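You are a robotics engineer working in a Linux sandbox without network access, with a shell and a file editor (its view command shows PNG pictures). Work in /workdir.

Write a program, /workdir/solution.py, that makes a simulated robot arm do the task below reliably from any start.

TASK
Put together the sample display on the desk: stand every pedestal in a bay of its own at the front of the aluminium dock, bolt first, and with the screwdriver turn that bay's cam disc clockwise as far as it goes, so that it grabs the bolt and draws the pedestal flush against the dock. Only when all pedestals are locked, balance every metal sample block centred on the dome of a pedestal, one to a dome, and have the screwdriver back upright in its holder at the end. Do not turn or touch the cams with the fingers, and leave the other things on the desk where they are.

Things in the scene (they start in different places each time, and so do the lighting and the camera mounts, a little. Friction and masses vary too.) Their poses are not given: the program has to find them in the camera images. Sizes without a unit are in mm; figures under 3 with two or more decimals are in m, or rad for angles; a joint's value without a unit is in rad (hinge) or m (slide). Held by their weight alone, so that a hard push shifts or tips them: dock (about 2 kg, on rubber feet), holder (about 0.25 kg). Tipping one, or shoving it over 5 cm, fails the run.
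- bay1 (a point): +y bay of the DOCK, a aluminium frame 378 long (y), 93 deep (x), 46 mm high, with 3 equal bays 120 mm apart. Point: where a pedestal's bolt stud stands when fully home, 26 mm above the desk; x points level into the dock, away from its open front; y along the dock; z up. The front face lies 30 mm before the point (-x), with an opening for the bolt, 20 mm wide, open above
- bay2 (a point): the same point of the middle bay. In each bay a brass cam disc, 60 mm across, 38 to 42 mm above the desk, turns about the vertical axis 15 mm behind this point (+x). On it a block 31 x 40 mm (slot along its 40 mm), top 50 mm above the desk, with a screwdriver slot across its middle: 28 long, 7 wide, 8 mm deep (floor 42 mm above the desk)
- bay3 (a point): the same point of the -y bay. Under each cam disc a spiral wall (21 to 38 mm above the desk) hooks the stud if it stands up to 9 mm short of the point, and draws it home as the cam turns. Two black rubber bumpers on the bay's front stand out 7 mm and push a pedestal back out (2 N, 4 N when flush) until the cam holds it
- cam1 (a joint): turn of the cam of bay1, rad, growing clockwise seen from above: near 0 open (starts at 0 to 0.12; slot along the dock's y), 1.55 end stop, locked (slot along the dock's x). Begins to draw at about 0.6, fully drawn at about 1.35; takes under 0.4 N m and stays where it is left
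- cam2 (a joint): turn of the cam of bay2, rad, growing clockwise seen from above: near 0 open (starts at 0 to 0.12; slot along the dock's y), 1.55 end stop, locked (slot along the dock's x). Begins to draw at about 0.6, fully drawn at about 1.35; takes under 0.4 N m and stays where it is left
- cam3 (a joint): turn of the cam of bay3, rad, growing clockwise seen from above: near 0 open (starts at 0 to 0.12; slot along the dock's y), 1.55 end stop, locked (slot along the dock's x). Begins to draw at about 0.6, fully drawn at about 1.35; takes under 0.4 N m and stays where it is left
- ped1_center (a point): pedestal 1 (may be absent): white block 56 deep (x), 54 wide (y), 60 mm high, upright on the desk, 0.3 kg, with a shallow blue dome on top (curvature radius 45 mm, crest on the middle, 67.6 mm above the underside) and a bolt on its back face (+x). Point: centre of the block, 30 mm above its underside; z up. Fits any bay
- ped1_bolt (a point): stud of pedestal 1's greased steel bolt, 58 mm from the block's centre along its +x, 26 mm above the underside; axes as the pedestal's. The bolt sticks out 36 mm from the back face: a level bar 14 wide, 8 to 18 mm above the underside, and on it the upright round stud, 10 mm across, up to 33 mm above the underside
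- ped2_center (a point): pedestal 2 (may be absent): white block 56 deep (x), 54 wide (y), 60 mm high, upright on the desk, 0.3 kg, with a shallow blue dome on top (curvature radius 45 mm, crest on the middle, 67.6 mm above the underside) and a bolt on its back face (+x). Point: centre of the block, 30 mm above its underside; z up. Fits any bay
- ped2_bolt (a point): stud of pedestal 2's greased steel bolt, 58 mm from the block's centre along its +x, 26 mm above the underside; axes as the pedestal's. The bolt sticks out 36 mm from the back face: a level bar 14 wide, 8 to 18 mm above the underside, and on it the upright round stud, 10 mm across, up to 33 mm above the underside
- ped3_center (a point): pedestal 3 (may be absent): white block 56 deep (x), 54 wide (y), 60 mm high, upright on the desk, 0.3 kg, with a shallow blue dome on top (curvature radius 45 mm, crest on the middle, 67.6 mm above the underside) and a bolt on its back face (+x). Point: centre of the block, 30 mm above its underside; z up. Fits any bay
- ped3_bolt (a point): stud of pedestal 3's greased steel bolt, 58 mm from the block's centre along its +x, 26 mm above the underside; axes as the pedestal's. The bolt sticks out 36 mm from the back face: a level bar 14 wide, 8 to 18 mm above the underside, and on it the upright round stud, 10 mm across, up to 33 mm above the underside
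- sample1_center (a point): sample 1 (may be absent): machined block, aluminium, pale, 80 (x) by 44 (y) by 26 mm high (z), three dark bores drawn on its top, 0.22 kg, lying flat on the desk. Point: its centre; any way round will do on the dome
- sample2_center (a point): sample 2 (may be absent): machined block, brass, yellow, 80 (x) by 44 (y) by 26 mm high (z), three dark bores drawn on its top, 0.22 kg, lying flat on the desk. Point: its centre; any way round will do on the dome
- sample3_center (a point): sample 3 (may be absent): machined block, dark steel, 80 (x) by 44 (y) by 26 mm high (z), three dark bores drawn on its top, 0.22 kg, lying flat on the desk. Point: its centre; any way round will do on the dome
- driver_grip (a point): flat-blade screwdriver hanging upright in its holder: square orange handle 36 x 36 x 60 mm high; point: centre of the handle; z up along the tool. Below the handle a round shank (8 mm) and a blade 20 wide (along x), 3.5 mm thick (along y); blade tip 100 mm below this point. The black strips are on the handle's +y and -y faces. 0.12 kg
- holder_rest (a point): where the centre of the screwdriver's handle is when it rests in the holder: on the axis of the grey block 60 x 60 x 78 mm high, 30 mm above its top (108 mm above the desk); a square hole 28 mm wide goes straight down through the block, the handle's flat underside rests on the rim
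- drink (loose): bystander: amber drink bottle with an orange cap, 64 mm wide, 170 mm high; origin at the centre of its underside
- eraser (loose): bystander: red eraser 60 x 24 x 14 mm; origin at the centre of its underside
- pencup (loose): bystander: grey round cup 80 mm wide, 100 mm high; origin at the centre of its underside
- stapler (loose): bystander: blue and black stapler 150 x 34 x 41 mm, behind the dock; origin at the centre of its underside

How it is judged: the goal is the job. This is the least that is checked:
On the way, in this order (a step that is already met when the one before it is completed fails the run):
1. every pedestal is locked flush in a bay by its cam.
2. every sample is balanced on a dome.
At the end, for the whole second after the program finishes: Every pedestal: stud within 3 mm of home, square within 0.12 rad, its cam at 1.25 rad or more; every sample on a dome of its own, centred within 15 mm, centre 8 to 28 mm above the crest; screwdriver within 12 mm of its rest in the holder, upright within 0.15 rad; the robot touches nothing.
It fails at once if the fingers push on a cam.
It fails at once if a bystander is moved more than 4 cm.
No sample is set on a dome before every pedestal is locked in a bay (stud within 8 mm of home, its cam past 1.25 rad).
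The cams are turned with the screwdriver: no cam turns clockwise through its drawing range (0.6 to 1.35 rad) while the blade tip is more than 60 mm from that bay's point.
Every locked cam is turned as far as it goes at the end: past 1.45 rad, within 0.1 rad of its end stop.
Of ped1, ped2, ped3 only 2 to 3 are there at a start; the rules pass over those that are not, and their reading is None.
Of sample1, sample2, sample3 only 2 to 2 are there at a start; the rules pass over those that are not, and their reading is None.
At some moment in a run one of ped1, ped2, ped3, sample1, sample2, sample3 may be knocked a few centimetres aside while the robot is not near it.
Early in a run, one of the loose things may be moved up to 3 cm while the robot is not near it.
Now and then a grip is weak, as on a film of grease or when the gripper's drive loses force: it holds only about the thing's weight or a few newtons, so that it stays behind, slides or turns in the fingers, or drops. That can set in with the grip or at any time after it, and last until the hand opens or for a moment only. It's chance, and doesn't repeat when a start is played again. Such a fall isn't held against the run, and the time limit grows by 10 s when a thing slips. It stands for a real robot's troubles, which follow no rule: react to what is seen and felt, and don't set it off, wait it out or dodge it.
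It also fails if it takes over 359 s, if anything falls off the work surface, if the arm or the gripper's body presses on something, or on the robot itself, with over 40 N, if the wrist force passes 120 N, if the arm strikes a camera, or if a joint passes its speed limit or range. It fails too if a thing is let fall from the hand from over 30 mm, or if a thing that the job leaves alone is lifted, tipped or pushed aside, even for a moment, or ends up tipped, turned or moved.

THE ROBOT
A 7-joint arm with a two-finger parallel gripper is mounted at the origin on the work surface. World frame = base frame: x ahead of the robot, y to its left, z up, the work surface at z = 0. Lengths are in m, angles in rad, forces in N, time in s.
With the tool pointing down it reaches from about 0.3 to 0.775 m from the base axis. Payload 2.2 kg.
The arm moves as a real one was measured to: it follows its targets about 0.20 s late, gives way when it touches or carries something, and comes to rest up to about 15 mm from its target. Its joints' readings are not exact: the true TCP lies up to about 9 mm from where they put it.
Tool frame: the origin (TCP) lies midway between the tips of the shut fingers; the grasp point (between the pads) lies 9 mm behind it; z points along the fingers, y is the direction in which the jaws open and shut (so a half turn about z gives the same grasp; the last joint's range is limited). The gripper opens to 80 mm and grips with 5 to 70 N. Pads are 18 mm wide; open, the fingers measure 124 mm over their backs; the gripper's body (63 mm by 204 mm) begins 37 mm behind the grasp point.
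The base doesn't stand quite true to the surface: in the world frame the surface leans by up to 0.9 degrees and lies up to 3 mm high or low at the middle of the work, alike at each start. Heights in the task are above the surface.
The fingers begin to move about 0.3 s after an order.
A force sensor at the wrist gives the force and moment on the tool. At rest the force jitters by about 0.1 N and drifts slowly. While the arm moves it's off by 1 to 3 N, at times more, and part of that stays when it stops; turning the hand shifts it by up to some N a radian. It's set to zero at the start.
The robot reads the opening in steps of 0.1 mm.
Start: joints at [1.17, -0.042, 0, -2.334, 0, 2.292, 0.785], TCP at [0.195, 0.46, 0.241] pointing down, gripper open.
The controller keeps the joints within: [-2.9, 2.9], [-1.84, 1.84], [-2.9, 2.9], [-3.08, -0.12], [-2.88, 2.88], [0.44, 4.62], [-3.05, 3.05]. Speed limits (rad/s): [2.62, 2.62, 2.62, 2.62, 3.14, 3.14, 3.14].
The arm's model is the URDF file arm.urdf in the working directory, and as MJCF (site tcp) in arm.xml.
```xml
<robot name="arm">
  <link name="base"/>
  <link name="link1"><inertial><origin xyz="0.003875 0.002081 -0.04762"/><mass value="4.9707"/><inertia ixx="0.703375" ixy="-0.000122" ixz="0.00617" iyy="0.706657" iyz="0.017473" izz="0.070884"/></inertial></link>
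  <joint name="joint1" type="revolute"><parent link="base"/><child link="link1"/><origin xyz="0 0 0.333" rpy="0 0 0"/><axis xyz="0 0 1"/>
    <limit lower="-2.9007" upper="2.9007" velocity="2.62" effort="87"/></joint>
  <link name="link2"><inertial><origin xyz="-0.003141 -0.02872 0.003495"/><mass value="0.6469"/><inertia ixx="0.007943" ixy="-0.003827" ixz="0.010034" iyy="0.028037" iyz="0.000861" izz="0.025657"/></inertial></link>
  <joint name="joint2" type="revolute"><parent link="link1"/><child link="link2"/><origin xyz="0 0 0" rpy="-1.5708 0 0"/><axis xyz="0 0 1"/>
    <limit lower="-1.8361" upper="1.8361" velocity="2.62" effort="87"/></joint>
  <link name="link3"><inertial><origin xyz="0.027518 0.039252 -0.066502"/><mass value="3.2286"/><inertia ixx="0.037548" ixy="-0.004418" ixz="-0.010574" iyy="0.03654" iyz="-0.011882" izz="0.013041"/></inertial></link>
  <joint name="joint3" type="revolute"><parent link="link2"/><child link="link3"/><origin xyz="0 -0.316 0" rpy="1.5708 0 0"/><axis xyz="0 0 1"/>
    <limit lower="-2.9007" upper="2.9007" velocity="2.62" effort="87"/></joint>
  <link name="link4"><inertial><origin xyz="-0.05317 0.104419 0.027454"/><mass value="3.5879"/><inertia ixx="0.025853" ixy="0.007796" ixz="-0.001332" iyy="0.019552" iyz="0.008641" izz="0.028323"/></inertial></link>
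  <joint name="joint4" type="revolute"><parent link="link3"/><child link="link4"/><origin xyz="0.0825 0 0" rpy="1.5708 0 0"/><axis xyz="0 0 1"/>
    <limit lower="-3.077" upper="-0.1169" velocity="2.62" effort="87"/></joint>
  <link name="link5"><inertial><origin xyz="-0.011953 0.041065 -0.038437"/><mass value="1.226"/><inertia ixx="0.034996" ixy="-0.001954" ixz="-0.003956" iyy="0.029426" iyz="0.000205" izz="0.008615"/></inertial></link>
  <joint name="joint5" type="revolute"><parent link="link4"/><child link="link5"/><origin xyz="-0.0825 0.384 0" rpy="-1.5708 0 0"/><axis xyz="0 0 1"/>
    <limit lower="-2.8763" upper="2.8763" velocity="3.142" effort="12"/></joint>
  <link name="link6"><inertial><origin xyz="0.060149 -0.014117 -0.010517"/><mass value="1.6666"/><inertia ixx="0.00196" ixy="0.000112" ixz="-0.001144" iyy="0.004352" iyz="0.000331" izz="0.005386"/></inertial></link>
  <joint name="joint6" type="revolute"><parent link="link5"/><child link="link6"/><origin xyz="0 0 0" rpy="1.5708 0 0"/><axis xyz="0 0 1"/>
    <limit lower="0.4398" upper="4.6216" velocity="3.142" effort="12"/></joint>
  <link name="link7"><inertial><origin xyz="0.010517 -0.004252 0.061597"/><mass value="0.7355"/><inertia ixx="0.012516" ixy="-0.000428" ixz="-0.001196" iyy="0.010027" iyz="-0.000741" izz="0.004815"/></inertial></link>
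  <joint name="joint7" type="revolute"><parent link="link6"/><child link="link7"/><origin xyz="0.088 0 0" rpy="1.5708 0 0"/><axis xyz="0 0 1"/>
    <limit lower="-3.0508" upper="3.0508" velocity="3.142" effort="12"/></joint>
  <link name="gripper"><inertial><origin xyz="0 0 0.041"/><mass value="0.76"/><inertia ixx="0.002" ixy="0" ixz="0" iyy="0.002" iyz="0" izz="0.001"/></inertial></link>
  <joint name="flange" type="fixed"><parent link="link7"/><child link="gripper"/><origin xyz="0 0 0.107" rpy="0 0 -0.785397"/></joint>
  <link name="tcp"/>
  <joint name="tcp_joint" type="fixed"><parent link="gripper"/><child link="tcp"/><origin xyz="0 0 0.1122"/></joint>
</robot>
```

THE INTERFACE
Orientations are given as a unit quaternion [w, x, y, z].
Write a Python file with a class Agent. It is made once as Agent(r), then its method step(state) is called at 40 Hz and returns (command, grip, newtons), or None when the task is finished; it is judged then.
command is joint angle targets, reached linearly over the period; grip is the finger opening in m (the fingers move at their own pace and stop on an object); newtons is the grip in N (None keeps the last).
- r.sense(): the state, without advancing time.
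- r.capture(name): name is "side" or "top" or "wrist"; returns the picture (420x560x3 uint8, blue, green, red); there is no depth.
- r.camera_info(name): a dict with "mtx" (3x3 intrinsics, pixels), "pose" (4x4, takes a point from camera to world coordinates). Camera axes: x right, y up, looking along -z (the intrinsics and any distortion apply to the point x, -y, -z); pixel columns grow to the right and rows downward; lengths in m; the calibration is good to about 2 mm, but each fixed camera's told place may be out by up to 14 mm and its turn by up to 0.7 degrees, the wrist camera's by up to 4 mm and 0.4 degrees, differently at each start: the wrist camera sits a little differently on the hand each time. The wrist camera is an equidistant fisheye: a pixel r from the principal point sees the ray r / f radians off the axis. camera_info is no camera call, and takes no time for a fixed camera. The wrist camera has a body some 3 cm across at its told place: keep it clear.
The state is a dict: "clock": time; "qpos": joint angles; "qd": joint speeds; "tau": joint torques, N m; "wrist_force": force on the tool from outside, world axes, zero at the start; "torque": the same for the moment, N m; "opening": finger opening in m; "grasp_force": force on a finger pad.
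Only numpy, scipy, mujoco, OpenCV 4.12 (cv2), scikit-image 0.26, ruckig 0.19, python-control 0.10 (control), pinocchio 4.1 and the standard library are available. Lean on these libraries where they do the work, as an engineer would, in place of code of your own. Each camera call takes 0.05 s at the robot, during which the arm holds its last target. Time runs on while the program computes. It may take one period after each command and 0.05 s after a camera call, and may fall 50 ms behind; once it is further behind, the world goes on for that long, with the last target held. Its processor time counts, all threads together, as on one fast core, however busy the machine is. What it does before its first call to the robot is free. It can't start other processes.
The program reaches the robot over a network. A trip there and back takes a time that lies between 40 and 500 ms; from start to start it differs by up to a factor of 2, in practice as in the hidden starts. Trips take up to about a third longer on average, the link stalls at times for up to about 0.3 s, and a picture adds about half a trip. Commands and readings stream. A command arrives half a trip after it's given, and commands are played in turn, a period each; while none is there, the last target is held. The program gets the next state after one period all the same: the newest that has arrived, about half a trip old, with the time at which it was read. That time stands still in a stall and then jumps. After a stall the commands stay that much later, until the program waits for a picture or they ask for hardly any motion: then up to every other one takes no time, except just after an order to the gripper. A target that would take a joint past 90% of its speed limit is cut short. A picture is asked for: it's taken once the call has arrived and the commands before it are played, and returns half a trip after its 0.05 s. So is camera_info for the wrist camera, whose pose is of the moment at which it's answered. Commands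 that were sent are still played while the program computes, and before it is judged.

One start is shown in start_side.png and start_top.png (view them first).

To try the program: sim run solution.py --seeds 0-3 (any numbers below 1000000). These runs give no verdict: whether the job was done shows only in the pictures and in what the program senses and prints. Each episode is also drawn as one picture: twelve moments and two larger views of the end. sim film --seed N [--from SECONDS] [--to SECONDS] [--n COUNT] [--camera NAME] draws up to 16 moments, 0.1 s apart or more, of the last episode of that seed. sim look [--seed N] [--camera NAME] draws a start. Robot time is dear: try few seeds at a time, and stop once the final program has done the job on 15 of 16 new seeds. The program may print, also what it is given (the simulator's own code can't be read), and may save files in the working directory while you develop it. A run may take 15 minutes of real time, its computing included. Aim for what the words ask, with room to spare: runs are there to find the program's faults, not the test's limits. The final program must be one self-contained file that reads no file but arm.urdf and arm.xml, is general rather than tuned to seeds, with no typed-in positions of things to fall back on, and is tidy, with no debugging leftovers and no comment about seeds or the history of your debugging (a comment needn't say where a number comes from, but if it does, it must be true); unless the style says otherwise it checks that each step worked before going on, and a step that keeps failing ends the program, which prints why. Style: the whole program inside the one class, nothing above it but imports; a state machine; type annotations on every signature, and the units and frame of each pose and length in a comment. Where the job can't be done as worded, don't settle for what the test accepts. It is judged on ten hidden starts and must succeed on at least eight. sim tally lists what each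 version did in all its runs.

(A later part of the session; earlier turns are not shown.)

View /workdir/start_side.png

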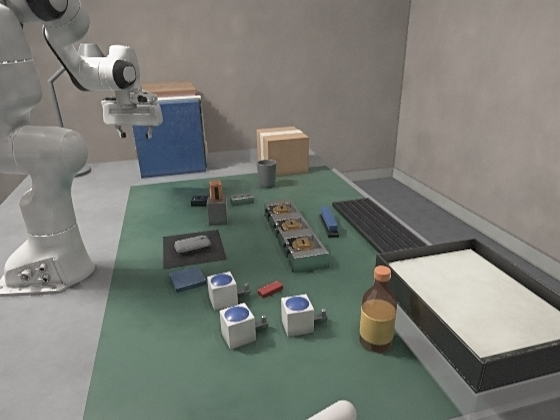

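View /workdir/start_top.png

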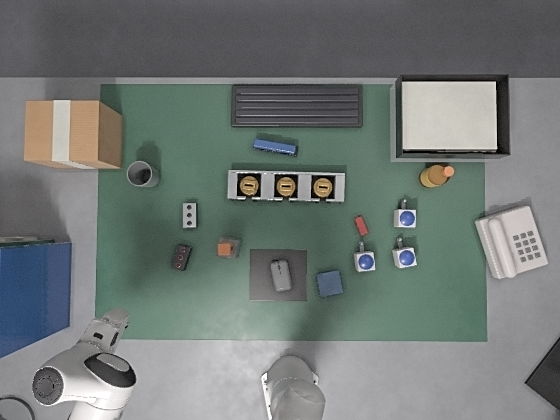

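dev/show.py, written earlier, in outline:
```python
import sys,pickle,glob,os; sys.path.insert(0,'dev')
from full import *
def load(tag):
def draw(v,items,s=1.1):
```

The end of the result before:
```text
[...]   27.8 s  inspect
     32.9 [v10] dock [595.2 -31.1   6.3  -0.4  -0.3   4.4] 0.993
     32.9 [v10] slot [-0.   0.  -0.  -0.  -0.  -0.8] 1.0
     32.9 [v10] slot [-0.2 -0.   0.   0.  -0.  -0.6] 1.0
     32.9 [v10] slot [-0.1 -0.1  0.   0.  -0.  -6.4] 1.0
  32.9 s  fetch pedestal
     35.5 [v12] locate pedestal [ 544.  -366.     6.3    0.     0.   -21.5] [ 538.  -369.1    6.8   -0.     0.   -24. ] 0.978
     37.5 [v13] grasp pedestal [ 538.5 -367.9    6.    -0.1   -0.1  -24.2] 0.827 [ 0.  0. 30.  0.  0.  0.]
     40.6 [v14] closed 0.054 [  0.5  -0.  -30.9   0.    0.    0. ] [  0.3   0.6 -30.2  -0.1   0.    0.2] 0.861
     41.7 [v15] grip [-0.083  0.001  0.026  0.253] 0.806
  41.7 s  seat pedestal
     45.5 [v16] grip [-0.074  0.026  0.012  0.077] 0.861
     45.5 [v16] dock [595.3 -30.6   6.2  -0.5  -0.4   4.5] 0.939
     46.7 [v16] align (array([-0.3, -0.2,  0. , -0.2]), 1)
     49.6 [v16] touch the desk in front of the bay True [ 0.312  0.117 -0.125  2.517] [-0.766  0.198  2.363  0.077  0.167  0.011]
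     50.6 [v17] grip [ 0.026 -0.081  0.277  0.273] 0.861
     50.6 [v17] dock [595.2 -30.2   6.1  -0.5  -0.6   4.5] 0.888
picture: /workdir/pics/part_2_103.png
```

```bash
cd /workdir; rm -f data/08*; cat dev/run.py > dev/ib.py; cat >> dev/ib.py <<'EOF'
B2=Agent
class Agent(B2):
    did=0; n=0; last=None
    def inject(s,o):
        if o is None: return o
        h=s.held
        if h is not None and h.kind=='sample' and s.did<2 and h is not s.last and np.linalg.norm(s.spot[:2]-h.taken_at[:2])>.05:
            s.did+=1; s.last=h; s.n=24; s.w=h.width+.006; print(f"{s.state['clock']:6.1f} s  INJECT drop")
        if s.n: s.n-=1; return o[0],s.w,o[2]
        return o
EOF
(sim run dev/ib.py --seeds 105 > b.txt 2>&1 & sleep 2; sim run dev/run.py --seeds 11-13 > c.txt 2>&1; wait); cat b.txt c.txt
```

```text
seed 105: ran (272.07 s, 25.42 s of it while the program computed)
  peaks (forces smoothed over 0.04 s; joint_speed as a share of its limit): {'wrist_N': 6.4, 'joint_speed': 0.69}
  printed:
    tag 083500_427
      20.7 s  the pedestal has slipped in the fingers
      20.7 s  gripping the pedestal anew
      64.5 s  survey
     176.7 s  INJECT drop
     177.9 s  balance sample failed: the sample slipped out
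     179.3 s  recover
     181.5 s  survey
     202.0 s  INJECT drop
     203.3 s  balance sample failed: the sample slipped out
     205.1 s  recover
     207.4 s  survey
     218.2 s  moving the sample to where the hand has room
     218.2 s  fetch sample failed: there is no room to grasp the sample, nor to push it clear
     219.4 s  recover
     220.8 s  survey
     230.8 s  moving the sample to where the hand has room
     230.8 s  fetch sample failed: there is no room to grasp the sample, nor to push it clear
     231.9 s  recover
     233.4 s  survey
     243.2 s  moving the sample to where the hand has room
     243.2 s  fetch sample failed: there is no room to grasp the sample, nor to push it clear
     244.3 s  recover
     245.8 s  survey
     255.8 s  moving the sample to where the hand has room
     255.8 s  fetch sample failed: there is no room to grasp the sample, nor to push it clear
     256.9 s  recover
     258.3 s  survey
     268.8 s  moving the sample to where the hand has room
     268.8 s  fetch sample failed: there is no room to grasp the sample, nor to push it clear
     270.0 s  giving up: 'fetch sample' failed 5 times, last because there is no room to grasp the sample, nor to push it clear
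seed 105 drawn, picture: /workdir/pics/film_22_105.png
1 run
seed 11: ran (233.37 s, 11.29 s of it while the program computed)
  peaks (forces smoothed over 0.04 s; joint_speed as a share of its limit): {'wrist_N': 7.74, 'joint_speed': 0.67}
  printed:
    tag 083502_443
     175.8 s  balance sample failed: the sample slipped out
     176.9 s  recover
     179.1 s  survey
     230.9 s  bay 1: stud 0.5 mm from home, cam 1.55 rad, sample none
     230.9 s  bay 2: stud 0.5 mm from home, cam 1.54 rad, sample 0.7 mm off
     230.9 s  bay 3: stud 0.4 mm from home, cam 1.54 rad, sample 2.0 mm off
     230.9 s  done
seed 12: ran (89.21 s, 13.0 s of it while the program computed)
  peaks (forces smoothed over 0.04 s; joint_speed as a share of its limit): {'wrist_N': 4.98, 'joint_speed': 0.66}
  printed:
    tag 083502_420
      33.9 s  moving the pedestal to where the hand has room
      33.9 s  fetch pedestal failed: there is no room for the hand round the pedestal
      34.8 s  recover
      36.1 s  survey
      47.5 s  moving the pedestal to where the hand has room
      47.5 s  fetch pedestal failed: there is no room for the hand round the pedestal
      48.3 s  recover
      49.7 s  survey
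      60.5 s  moving the pedestal to where the hand has room
      60.5 s  fetch pedestal failed: there is no room for the hand round the pedestal
      61.3 s  recover
      62.6 s  survey
      73.9 s  moving the pedestal to where the hand has room
      73.9 s  fetch pedestal failed: there is no room for the hand round the pedestal
      74.7 s  recover
      76.0 s  survey
      86.9 s  moving the pedestal to where the hand has room
      86.9 s  fetch pedestal failed: there is no room for the hand round the pedestal
      87.7 s  giving up: 'fetch pedestal' failed 5 times, last because there is no room for the hand round the pedestal
seed 13: ran (357.27 s, 16.78 s of it while the program computed)
  peaks (forces smoothed over 0.04 s; joint_speed as a share of its limit): {'wrist_N': 11.34, 'joint_speed': 0.63}
  printed:
    tag 083502_440
      76.2 s  seat pedestal failed: the dock is not where it was
      77.0 s  recover
      83.0 s  survey
     100.5 s  the pedestal has slipped in the fingers
     100.5 s  gripping the pedestal anew
     118.6 s  seat pedestal failed: the pedestal does not stand within the cam's reach
     119.6 s  recover
     121.1 s  survey
     166.9 s  seat pedestal failed: the dock is not where it was
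     167.7 s  recover
     174.8 s  survey
     202.0 s  seat pedestal failed: the dock is not where it was
     202.8 s  recover
     209.8 s  survey
seed 11 drawn, picture: /workdir/pics/film_25_11.png
seed 12 drawn, picture: /workdir/pics/film_25_12.png
seed 13 drawn, picture: /workdir/pics/film_25_13.png
3 run
```

```bash
cd /workdir; cut -c1-200 data/083502_440.log | grep -vE "slot \[|align" | sed -n 1,130p; python dev/show.py 083502_420 4,5 1.6 m2.png; sed -n 1,26p data/083502_420.log | cut -c1-420
```

View /workdir/pics/film_25_12.png

View /workdir/pics/film_22_105.png

```text
   0.1 s  calibrate
      8.4 [v3] mount [ 0.079  1.398 -0.001] [-0.157  0.275  0.006]
      8.4 [v3] caps [33, 5, -6] [0.9, 0.71, 0.69, 0.69, 0.58, 0.5]
      8.4 [v3] things {'pedestal': [array([ 368. , -218. ,    8.3,    0. ,    0. ,  -28.6]), array([ 528. , -396. ,    8.3,    0. ,    0. ,   -7.2]), array([ 412. , -362. ,    8.3,    0. ,    0. ,   1
   8.4 s  fetch pedestal
     13.5 [v5] locate pedestal [ 368.  -218.     8.3    0.     0.   -28.6] [ 364.9 -216.7    8.9   -0.     0.   -30.1] 1.0
     15.2 [v6] grasp pedestal [ 365.2 -216.     7.9   -0.    -0.   -30. ] 0.89 [ 0.  0. 30.  0.  0.  0.]
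     18.5 [v7] closed 0.054 [  0.4   0.  -30.2   0.    0.    0. ] [ -0.1   0.2 -29.5  -0.   -0.    0.1] 0.796
     19.7 [v8] grip [-0.265  0.047 -0.288  0.151] 0.824
  19.7 s  seat pedestal
     24.0 [v9] grip [-0.299  0.031 -0.27   0.202] 0.787
     24.0 [v9] dock [621.1  20.6   9.3  -0.   -0.6  -5.2] 0.804
     27.5 [v9] touch the desk in front of the bay True [ 0.087  0.129 -0.279 -2.361] [-0.292 -0.106  2.254  0.008  0.087  0.004]
     28.6 [v10] grip [-0.279 -0.018 -0.288  0.206] 0.713
     28.6 [v10] dock [620.7  21.    9.2   0.2  -0.7  -5.4] 0.644
     34.3 [v11] dock [623.4  19.1   8.7  -0.1  -0.7  -5.2] 0.996
     34.3 [v11] ped [-7.03  -0.794 -0.036] -0.003 0.93
  34.3 s  fetch pedestal
     37.4 [v13] locate pedestal [ 528.  -396.     8.7    0.     0.    -7.2] [ 523.4 -395.6    8.6   -0.1    0.    -7. ] 0.993
     39.2 [v14] grasp pedestal [ 523.7 -394.3    8.2   -0.     0.1   -7. ] 0.906 [-9.  0. 30.  0.  0.  0.]
     42.6 [v15] closed 0.054 [  9.6   0.  -30.5   0.    0.    0. ] [  9.3   0.5 -30.1  -0.1   0.    0. ] 0.889
     43.8 [v16] grip [-0.069  0.017  0.106  0.351] 0.907
  43.8 s  seat pedestal
     47.9 [v17] grip [-0.155 -0.055  0.052  0.384] 0.88
     47.9 [v17] dock [623.2  19.3   9.   -0.2  -0.8  -5.1] 0.787
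     52.1 [v17] touch the desk in front of the bay True [ 0.259 -0.224 -0.693  4.894] [-0.508  0.052  2.314  0.039  0.067  0.013]
     53.1 [v18] grip [-0.157 -0.052  0.094  0.454] 0.824
     53.1 [v18] dock [623.1  19.8   9.3   0.1  -0.9  -5.2] 0.747
     59.0 [v19] dock [623.5  19.1   8.6  -0.1  -0.8  -5.2] 0.996
     59.0 [v19] ped [-20.58   -1.135   0.144] -0.479 0.95
     59.0 [v19] ped [-7.325 -0.294  0.08 ] 0.002 0.99
  59.0 s  fetch pedestal
     61.5 [v21] locate pedestal [565.1 170.6   7.5   0.1  -0.8 -32.7] [560.9 171.6   9.    0.    0.  -33.9] 0.935
     63.1 [v22] grasp pedestal [561.2 172.1   7.9  -0.    0.  -33.9] 0.866 [-9.  0. 30.  0.  0.  0.]
     66.6 [v23] closed 0.054 [  9.5  -0.  -30.7   0.    0.    0. ] [  9.   -0.1 -29.6  -0.   -0.1  -0.1] 0.88
     67.8 [v24] grip [-0.426  0.151 -0.686  0.019] 0.796
  67.8 s  seat pedestal
     71.3 [v25] grip [-0.308  0.298 -0.484  0.248] 0.861
     71.3 [v25] dock [624.7  18.    8.5  -0.3  -0.8  -5.1] 0.765
     75.2 [v25] touch the desk in front of the bay True [-0.164  0.324 -0.011 -0.232] [-0.273  0.12   2.151 -0.036  0.052 -0.007]
     76.2 [v26] grip [-0.34   0.298 -0.365  0.443] 0.88
     76.2 [v26] dock [624.7  18.4   9.3  -0.3  -0.8  -5.1] 0.523
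  76.2 s  seat pedestal failed: the dock is not where it was
  77.0 s  recover
  83.0 s  survey
     85.7 [v27] things {'pedestal': [array([558. ,  24. ,   8.5,   0. ,   0. ,  -7.2]), array([562. , 166. ,   8.5,   0. ,   0. , -28.6]), array([ 412. , -362. ,    8.5,    0. ,    0. ,   14.3])], 'sa
  85.7 s  inspect
     91.1 [v28] dock [623.3  19.1   8.6  -0.2  -0.8  -5.2] 0.993
     91.1 [v28] ped [-17.702  -2.784   0.106] -0.44 0.96
     91.1 [v28] ped [-7.13  -0.115  0.092] 0.002 0.99
  91.1 s  fetch pedestal
     93.5 [v30] locate pedestal [562.  166.    8.5   0.    0.  -28.6] [562.3 167.5   9.1   0.    0.  -31.3] 0.913
     95.4 [v31] grasp pedestal [562.6 168.    8.   -0.    0.  -31.2] 0.874 [-9.  0. 30.  0.  0.  0.]
     98.7 [v32] closed 0.054 [  9.4  -0.  -30.4   0.    0.    0. ] [  8.8  -0.1 -29.6   0.   -0.1   0. ] 0.824
    100.5 [v33] grip [  0.021   0.149 -14.825   0.361] 0.815
 100.5 s  the pedestal has slipped in the fingers
 100.5 s  gripping the pedestal anew
    103.8 [v34] closed 0.054 [  8.8  -0.1 -29.6   0.   -0.1   0. ] [  9.6   0.6 -33.9  -0.    0.    0.2] 0.75
    105.0 [v35] grip [ 0.543 -0.053  0.377 -0.396] 0.806
 105.0 s  seat pedestal
    108.0 [v36] grip [ 0.182 -0.165  0.278  2.412] 0.889
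    108.0 [v36] dock [620.3  19.9   9.3   0.1  -1.   -4.9] 0.817
    111.7 [v36] touch the desk in front of the bay True [ 0.389  0.315 -0.517 -0.986] [-0.767  0.012  2.051 -0.062  0.055 -0.012]
    112.7 [v37] grip [ 0.274 -0.197  0.532  2.516] 0.852
    112.7 [v37] dock [619.4  20.4   9.2   0.2  -0.9  -5.3] 0.693
    118.6 [v38] dock [622.5  18.5   8.6  -0.1  -0.8  -4.9] 0.996
    118.6 [v38] ped [-9.051  1.561  0.022] 0.018 0.96
    118.6 [v38] ped [-6.835  0.047  0.085] -0.005 1.0
 118.6 s  seat pedestal failed: the pedestal does not stand within the cam's reach
 119.6 s  recover
 121.1 s  survey
    123.4 [v39] things {'pedestal': [array([564. , 144. ,   8.6,   0. ,   0. ,   0. ]), array([558. ,  24. ,   8.6,   0. ,   0. ,  -7.2]), array([ 412. , -362. ,    8.6,    0. ,    0. ,   14.3])], 'sa
 123.4 s  inspect
    128.2 [v40] dock [622.5  18.6   8.7  -0.1  -0.8  -4.9] 0.996
    128.2 [v40] ped [-9.048  1.51   0.027] 0.017 0.97
    128.2 [v40] ped [-6.844  0.16   0.079] -0.003 1.0
 128.2 s  fetch pedestal
    130.5 [v42] locate pedestal [564.  144.    8.6   0.    0.    0. ] [563.  144.9   9.1   0.   -0.   -4.9] 0.942
    132.2 [v43] grasp pedestal [563.1 145.7   8.2   0.   -0.   -5.7] 0.803 [-0.  0. 30.  0.  0.  0.]
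    135.5 [v44] closed 0.054 [  0.3   0.  -30.1   0.    0.    0. ] [  0.1  -0.  -29.    0.   -0.    0.1] 0.602
    137.9 [v45] grip [-0.531  0.284 -0.434  0.282] 0.787
 137.9 s  seat pedestal
    139.3 [v46] grip [-0.779  0.259 -0.991 -0.002] 0.806
    139.3 [v46] dock [620.2  20.    9.3  -0.   -0.8  -4.9] 0.784
    142.6 [v46] touch the desk in front of the bay True [-0.198 -0.017  0.524  0.148] [-1.09  -0.564  3.584 -0.047  0.255  0.004]
    143.7 [v47] grip [-0.688  0.305 -0.668  0.225] 0.704
    143.7 [v47] dock [619.5  20.5   9.2   0.2  -0.8  -5.2] 0.667
    149.4 [v48] dock [622.5  18.5   8.6  -0.1  -0.7  -4.9] 1.0
    149.4 [v48] ped [-7.043  1.677 -0.015] 0.017 0.96
    149.4 [v48] ped [-6.909  0.128  0.06 ] -0.004 0.99
 149.4 s  fetch pedestal
    152.4 [v50] locate pedestal [ 412.  -362.     8.6    0.     0.    14.3] [ 408.3 -362.3    8.6   -0.     0.    16.3] 1.0
    154.2 [v51] grasp pedestal [ 408.1 -361.1    8.1   -0.     0.1   16.1] 0.882 [ 0.  0. 30.  0.  0.  0.]
    157.5 [v52] closed 0.054 [  0.6   0.  -30.1   0.    0.    0. ] [  0.3   0.4 -29.9  -0.1   0.   -0.1] 0.824
    158.7 [v53] grip [-0.124 -0.003  0.178  0.618] 0.944
 158.7 s  seat pedestal
    162.2 [v54] grip [-0.063 -0.121  0.171  0.423] 0.778
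    162.2 [v54] dock [623.9  17.5   8.4  -0.4  -0.7  -4.8] 0.748
    166.0 [v54] touch the desk in front of the bay True [ 0.517  0.061 -1.159 -0.927] [-0.427  0.381  2.058  0.078  0.064  0.019]
    166.9 [v55] grip [ 0.179 -0.129  0.638  0.678] 0.824
    166.9 [v55] dock [623.7  18.1   9.1  -0.3  -0.8  -4.8] 0.53
 166.9 s  seat pedestal failed: the dock is not where it was
 167.7 s  recover
 174.8 s  survey
    178.9 [v56] things {'pedestal': [array([566. , 144. ,   8.4,   0. ,   0. ,   0. ]), array([558. ,  24. ,   8.4,   0. ,   0. ,  -7.2]), array([ 412. , -364. ,    8.4,    0. ,    0. ,   14.3])], 'sa
 178.9 s  inspect
    183.9 [v57] dock [622.5  18.5   8.6  -0.2  -0.7  -4.9] 1.0
    183.9 [v57] ped [-6.998  1.038  0.005] 0.007 0.94
    183.9 [v57] ped [-7.008 -0.17   0.061] -0.009 0.98
 183.9 s  fetch pedestal
    187.0 [v59] locate pedestal [ 412.  -364.     8.6    0.     0.    14.3] [ 409.1 -363.6    8.8   -0.     0.    16.4] 0.993
    188.8 [v60] grasp pedestal [ 408.8 -362.2    8.1   -0.     0.1   16.1] 0.89 [ 0.  0. 30.  0.  0.  0.]
    192.0 [v61] closed 0.054 [  0.6   0.  -30.    0.    0.    0. ] [  0.3   0.4 -29.8  -0.1   0.   -0.1] 0.843
    193.5 [v62] grip [-0.149  0.001  0.141  0.563] 0.954
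 193.5 s  seat pedestal
    197.2 [v63] grip [ 0.019 -0.131  0.474  0.63 ] 0.778
    197.2 [v63] dock [623.8  17.5   8.3  -0.5  -0.7  -4.8] 0.748
    200.8 [v63] touch the desk in front of the bay True [-0.19   0.129 -1.09  -1.481] [-0.54   0.018  2.4    0.098  0.071  0.01 ]
    202.0 [v64] grip [ 0.024 -0.098  0.435  0.629] 0.778
    202.0 [v64] dock [623.4  18.1   9.1  -0.2  -0.8  -4.6] 0.522
 202.0 s  seat pedestal failed: the dock is not where it was
 202.8 s  recover
 209.8 s  survey
    213.9 [v65] things {'pedestal': [array([566. , 144. ,   8.3,   0. ,   0. ,   0. ]), array([558. ,  24. ,   8.3,   0. ,   0. ,  -7.2]), array([ 412. , -364. ,    8.3,    0. ,    0. ,   14.3])], 'sa
 213.9 s  inspect
    219.0 [v66] dock [622.5  18.5   8.7  -0.2  -0.7  -4.9] 0.996
    219.0 [v66] ped [-6.935  1.099  0.006] 0.008 0.95
    219.0 [v66] ped [-6.964  0.051  0.077] -0.004 0.99
 219.0 s  fetch pedestal
    222.2 [v68] locate pedestal [ 412.  -364.     8.7    0.     0.    14.3] [ 409.2 -364.3    8.5   -0.     0.    16.3] 1.0
   0.1 s  calibrate
      7.7 [v3] mount [-1.13  -0.103  0.   ] [-0.064 -0.077 -0.002]
      7.7 [v3] caps [31, 3] [0.87, 0.72, 0.71, 0.69, 0.52]
      7.7 [v3] things {'pedestal': [array([ 378. , -240. ,    8.9,    0. ,    0. ,  -21.5]), array([ 526. , -400. ,    8.9,    0. ,    0. ,    7.2])], 'sample': [array([554. , 306. ,   8.9,   0. ,   0. ,   8.6]), array([396. , 342. ,   8.9,   0. ,   0. ,  20.1])]} {'cap': array([ 660. , -462. ,    8.9,    0. ,    0. ,    0. ]), 'cup': array([666. , 466. ,   8.9,   0. ,   0. ,   0. ])}
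   7.7 s  fetch pedestal
     12.5 [v5] locate pedestal [ 378.  -240.     8.9    0.     0.   -21.5] [ 375.8 -242.5    9.2   -0.     0.   -23.6] 1.0
     14.1 [v6] grasp pedestal [ 376.2 -241.9    8.5    0.     0.1  -23.4] 0.953 [ 0. -0. 30.  0.  0.  0.]
     17.1 [v7] closed 0.054 [  1.    0.  -30.2   0.    0.    0. ] [  0.5  -0.  -29.9  -0.   -0.    0. ] 0.88
     18.1 [v8] grip [-0.242  0.047 -0.058  0.371] 0.889
  18.1 s  seat pedestal
     21.5 [v9] grip [ 0.05  -0.185  0.444  0.524] 0.861
     21.5 [v9] dock [592.6  26.5   9.2  -0.3  -0.4  -6.5] 0.87
     22.2 [v9] align (array([-0.2,  0.5,  0. ,  0.1]), 0)
     24.8 [v9] touch the desk in front of the bay True [ 0.003 -0.209 -0.344 -0.441] [-0.514  0.053  2.481  0.049  0.111  0.008]
     25.6 [v10] grip [-0.307 -0.017  0.022  0.474] 0.87
     25.6 [v10] dock [592.6  26.7   8.9  -0.2  -0.7  -6.3] 0.636
     31.0 [v11] dock [592.8  26.2   8.9  -0.3  -0.6  -6.5] 0.933
     31.0 [v11] slot [ 0.1  0.1  0.  -0.   0.  -2.2] 1.0
     31.0 [v11] slot [-0.2 -0.1 -0.   0.  -0.  -1. ] 1.0
     31.0 [v11] ped [-6.961 -0.569  0.067] 0.001 1.0
     31.0 [v11] slot [-0.1  0.1 -0.   0.  -0.  -5.3] 1.0
  31.0 s  fetch pedestal
     33.9 [v13] locate pedestal [ 598.  -390.     8.9    0.     0.     7.2] [ 597.6 -395.6    8.8   -0.1    0.     2. ] 0.978
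  33.9 s  moving the pedestal to where the hand has room
  33.9 s  fetch pedestal failed: there is no room for the hand round the pedestal
  34.8 s  recover
```

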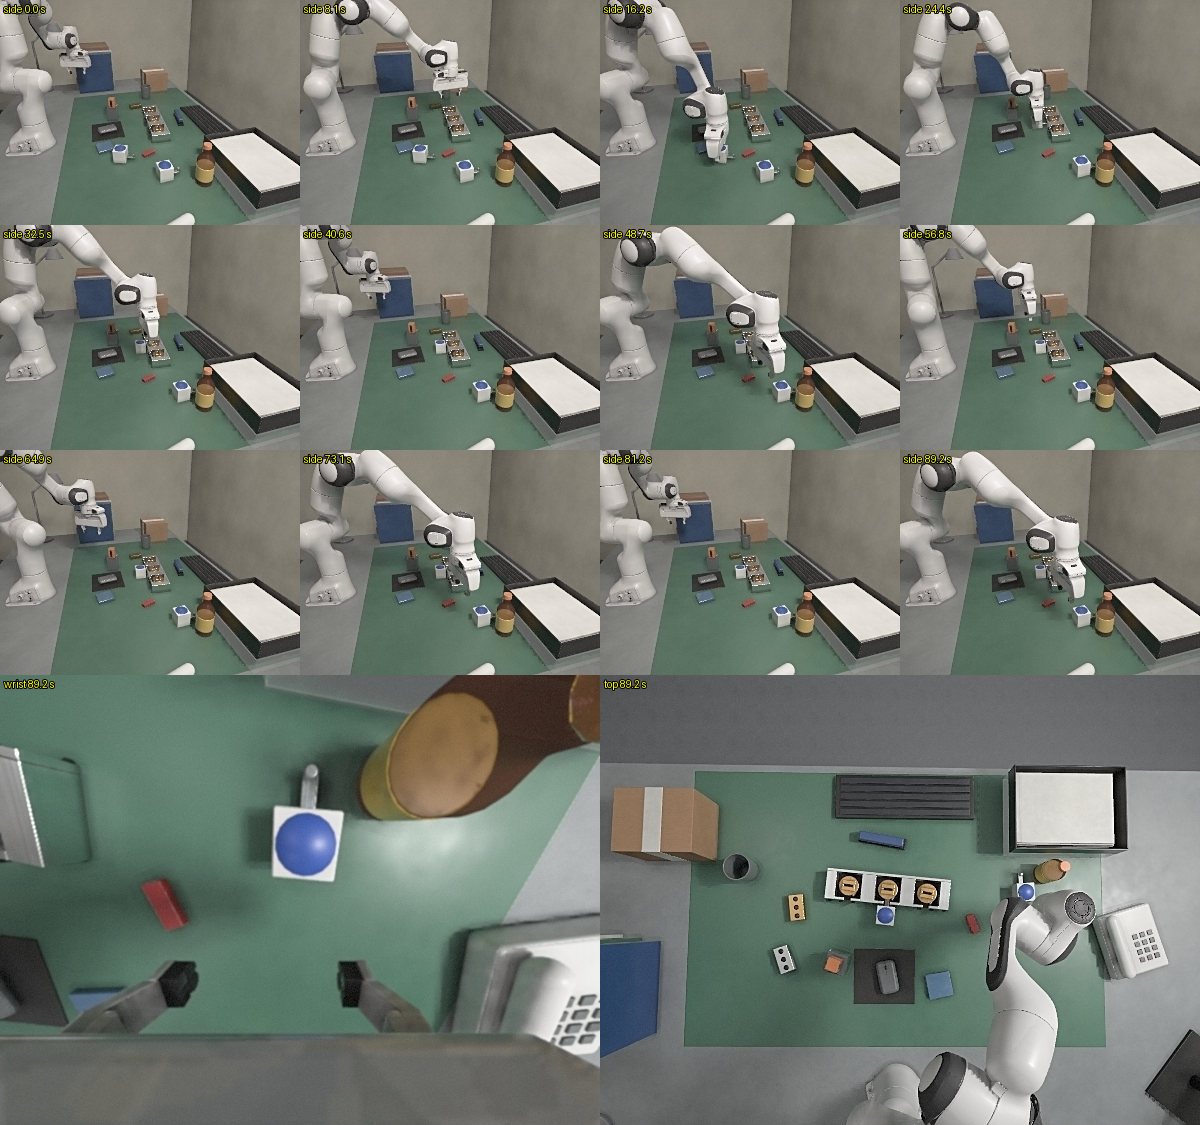

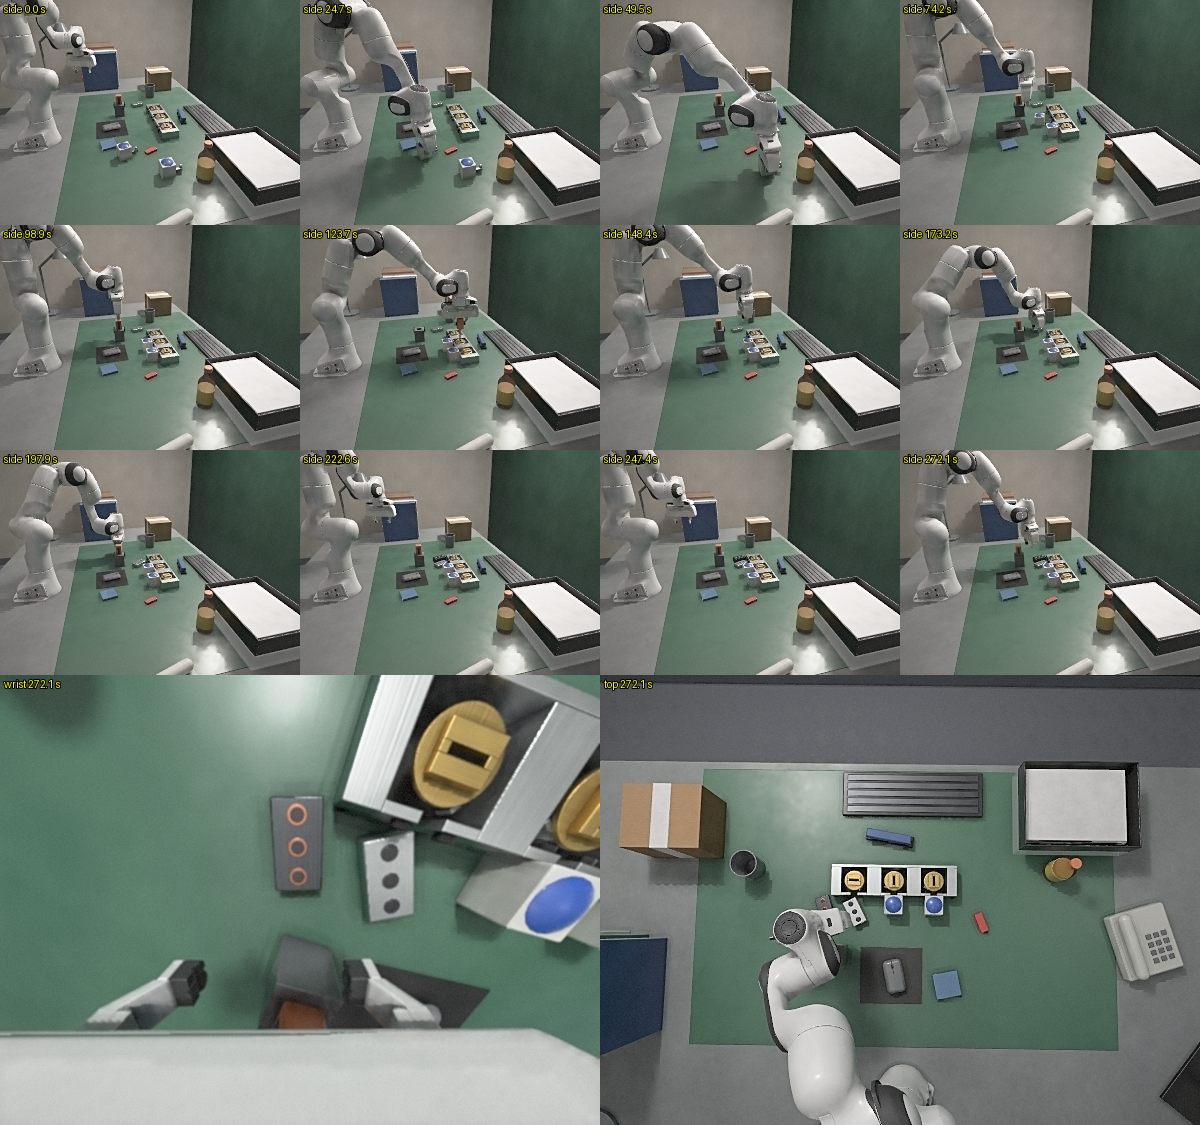

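```bash
cd /workdir; cat > dev/t4.py <<'EOF'
import sys; sys.path.insert(0,'dev')
from show import *
V,F,T=load('083502_420')
v=V[13]; im=cv2.resize(v.image.astype('uint8'),None,fx=1.7,fy=1.7)
c=A._pose((.660,-.462,.0089))
for z,r in ((0,.032),(.08,.032),(.10,.032),(.12,.032),(.15,.015),(.17,.015)):
    for u in A._pixels(v,c,A._circle((0,0,z),r,(0,0,0),0,50)[:,:3]): cv2.circle(im,tuple((u*1.7).astype(int)),1,(0,255,0),-1)
s=cv2.imread('start_side.png'); print(s.shape)
h,w=s.shape[:2]; s=cv2.resize(s[int(h*.55):int(h*.9),int(w*.55):int(w*.85)],(714,714),interpolation=cv2.INTER_CUBIC)
V,F,T=load('083502_440')
cv2.imwrite('m1.png',np.vstack([np.hstack([im,s,s[:,:238]*0]),np.hstack([draw(V[i],[(f[2],f[1],f[4]) for f in F if f[0]==i],1.7) for i in (55,37)])]))
EOF
python dev/t4.py; grep -A12 "balance sample$" data/083502_443.log | head -30 | cut -c1-330; tail -22 data/083502_440.log | cut -c1-150
```

View /workdir/m1.png

```text
(420, 560, 3)
 175.3 s  balance sample
 175.8 s  balance sample failed: the sample slipped out
 176.9 s  recover
 179.1 s  survey
    181.0 [v59] things {'pedestal': [array([ 514. , -116. ,    5.7,    0. ,    0. ,   -7.2]), array([530. ,   2. ,   5.7,   0. ,   0. ,  -7.2]), array([546. , 122. ,   5.7,   0. ,   0. ,  -7.2])], 'sample': [array([472. , 322. ,   5.7,   0. ,   0. ,  -2.9]), array([526. , 430. ,   5.7,   0. ,   0. ,  -8.6])]} {'cap': array([ 668
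 181.0 s  inspect
    185.8 [v60] dock [586.4  -6.2   5.7  -0.3  -0.6  -9. ] 0.986
    185.8 [v60] slot [ -0.1  -0.   -0.    0.   -0.  -88.9] 1.0
    185.8 [v60] ped [-0.172  0.68  -0.069] 0.0 1.0
    185.8 [v60] slot [ -0.1   0.1  -0.    0.   -0.  -88. ] 1.0
    185.8 [v60] ped [-0.399 -0.239 -0.075] 0.0 1.0
    185.8 [v60] slot [ -0.1   0.1  -0.    0.   -0.  -88.4] 1.0
    185.8 [v60] ped [-0.289  0.334 -0.111] 0.0 1.0
--
 195.8 s  balance sample
    200.4 [v66] rescan [-0.293  0.68  -1.775 -0.641] 0.705 0.705
    200.4 [v66] grip [-0.293  0.68  -1.775 -0.641] 0.705
    200.4 [v66] dock [588.1  -7.    4.7  -0.6  -0.5  -8.9] 0.919
    203.5 [v66] align (array([-0.1,  0.2,  0.2,  0.1]), 3)
    205.1 [v66] touch the dome True [-0.129 -0.12  -0.329 -0.832] [-0.311  0.083  1.043  0.012  0.057  0.004]
    205.1 [v66] on dome [-0.13  -0.122 -0.329 -0.832]
    208.4 [v67] dock [586.4  -6.1   5.7  -0.3  -0.5  -9. ] 0.99
    208.4 [v67] slot [ -0.  -0.  -0.  -0.   0. -89.] 1.0
    208.4 [v67] ped [-0.144  0.608 -0.056] 0.0 1.0
    208.4 [v67] slot [ -0.   -0.   -0.    0.   -0.  -88.4] 1.0
    208.4 [v67] ped [-0.334 -0.306 -0.065] 0.0 1.0
    208.4 [v67] slot [ -0.1  -0.   -0.    0.   -0.  -88.2] 1.0
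--
 218.8 s  balance sample
    221.9 [v73] grip [-0.279  0.154 -0.367 -0.169] 0.967
    333.2 [v101] ped [-0.328 -0.724 -0.004] 0.0 1.0
    333.2 [v101] slot [ -0.   -0.1  -0.    0.    0.  -88.2] 1.0
    333.2 [v101] ped [-0.413 -0.493 -0.028] 0.0 0.96
 333.2 s  fetch sample
    336.6 [v103] locate sample [548.  336.    8.5   0.    0.    2.9] [547.9 337.2   4.9   0.    0.    3. ] 0.985
    338.9 [v104] grasp sample [547.6 338.    8.3  -0.   -0.1   3.7] 0.858 [-0.  0.  8.  0.  0.  0.]
    342.2 [v105] closed 0.044 [ 0.2  0.  -8.6  0.   0.   0. ] [-0.1 -0.2 -7.4 -0.  -0.1 -0.2] 0.978
    343.3 [v106] grip [-0.228  0.164 -0.519 -0.439] 0.966
 343.3 s  balance sample
    346.9 [v107] grip [-0.068  0.131 -0.267 -0.532] 0.944
    346.9 [v107] dock [624.4  17.9   8.1  -0.4  -1.3  -4.8] 0.785
    348.2 [v107] align (array([-0.1, -0.3,  0.1,  0.1]), 1)
    349.7 [v107] touch the dome True [-0.379  0.339  0.727 -0.933] [-0.612 -0.079  1.087  0.01   0.016 -0.001]
    349.7 [v107] on dome [-0.379  0.338  0.727 -0.933]
    353.2 [v108] dock [622.9  18.5   8.5  -0.2  -1.2  -4.9] 1.0
    353.2 [v108] slot [  0.1   0.1   0.   -0.    0.  -89. ] 1.0
    353.2 [v108] ped [-0.449  0.51  -0.113] 0.0 0.97
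    353.2 [v108] slot [ -0.    0.1   0.   -0.   -0.  -88.1] 1.0
    353.2 [v108] ped [-0.343 -0.775  0.036] 0.0 0.98
    353.2 [v108] slot [ -0.   -0.   -0.    0.    0.  -87.9] 1.0
    353.2 [v108] sample [ 0.3 -0.6 -0.3 -1.  -1.7  0.8] 0.948
 353.2 s  fetch sample
```

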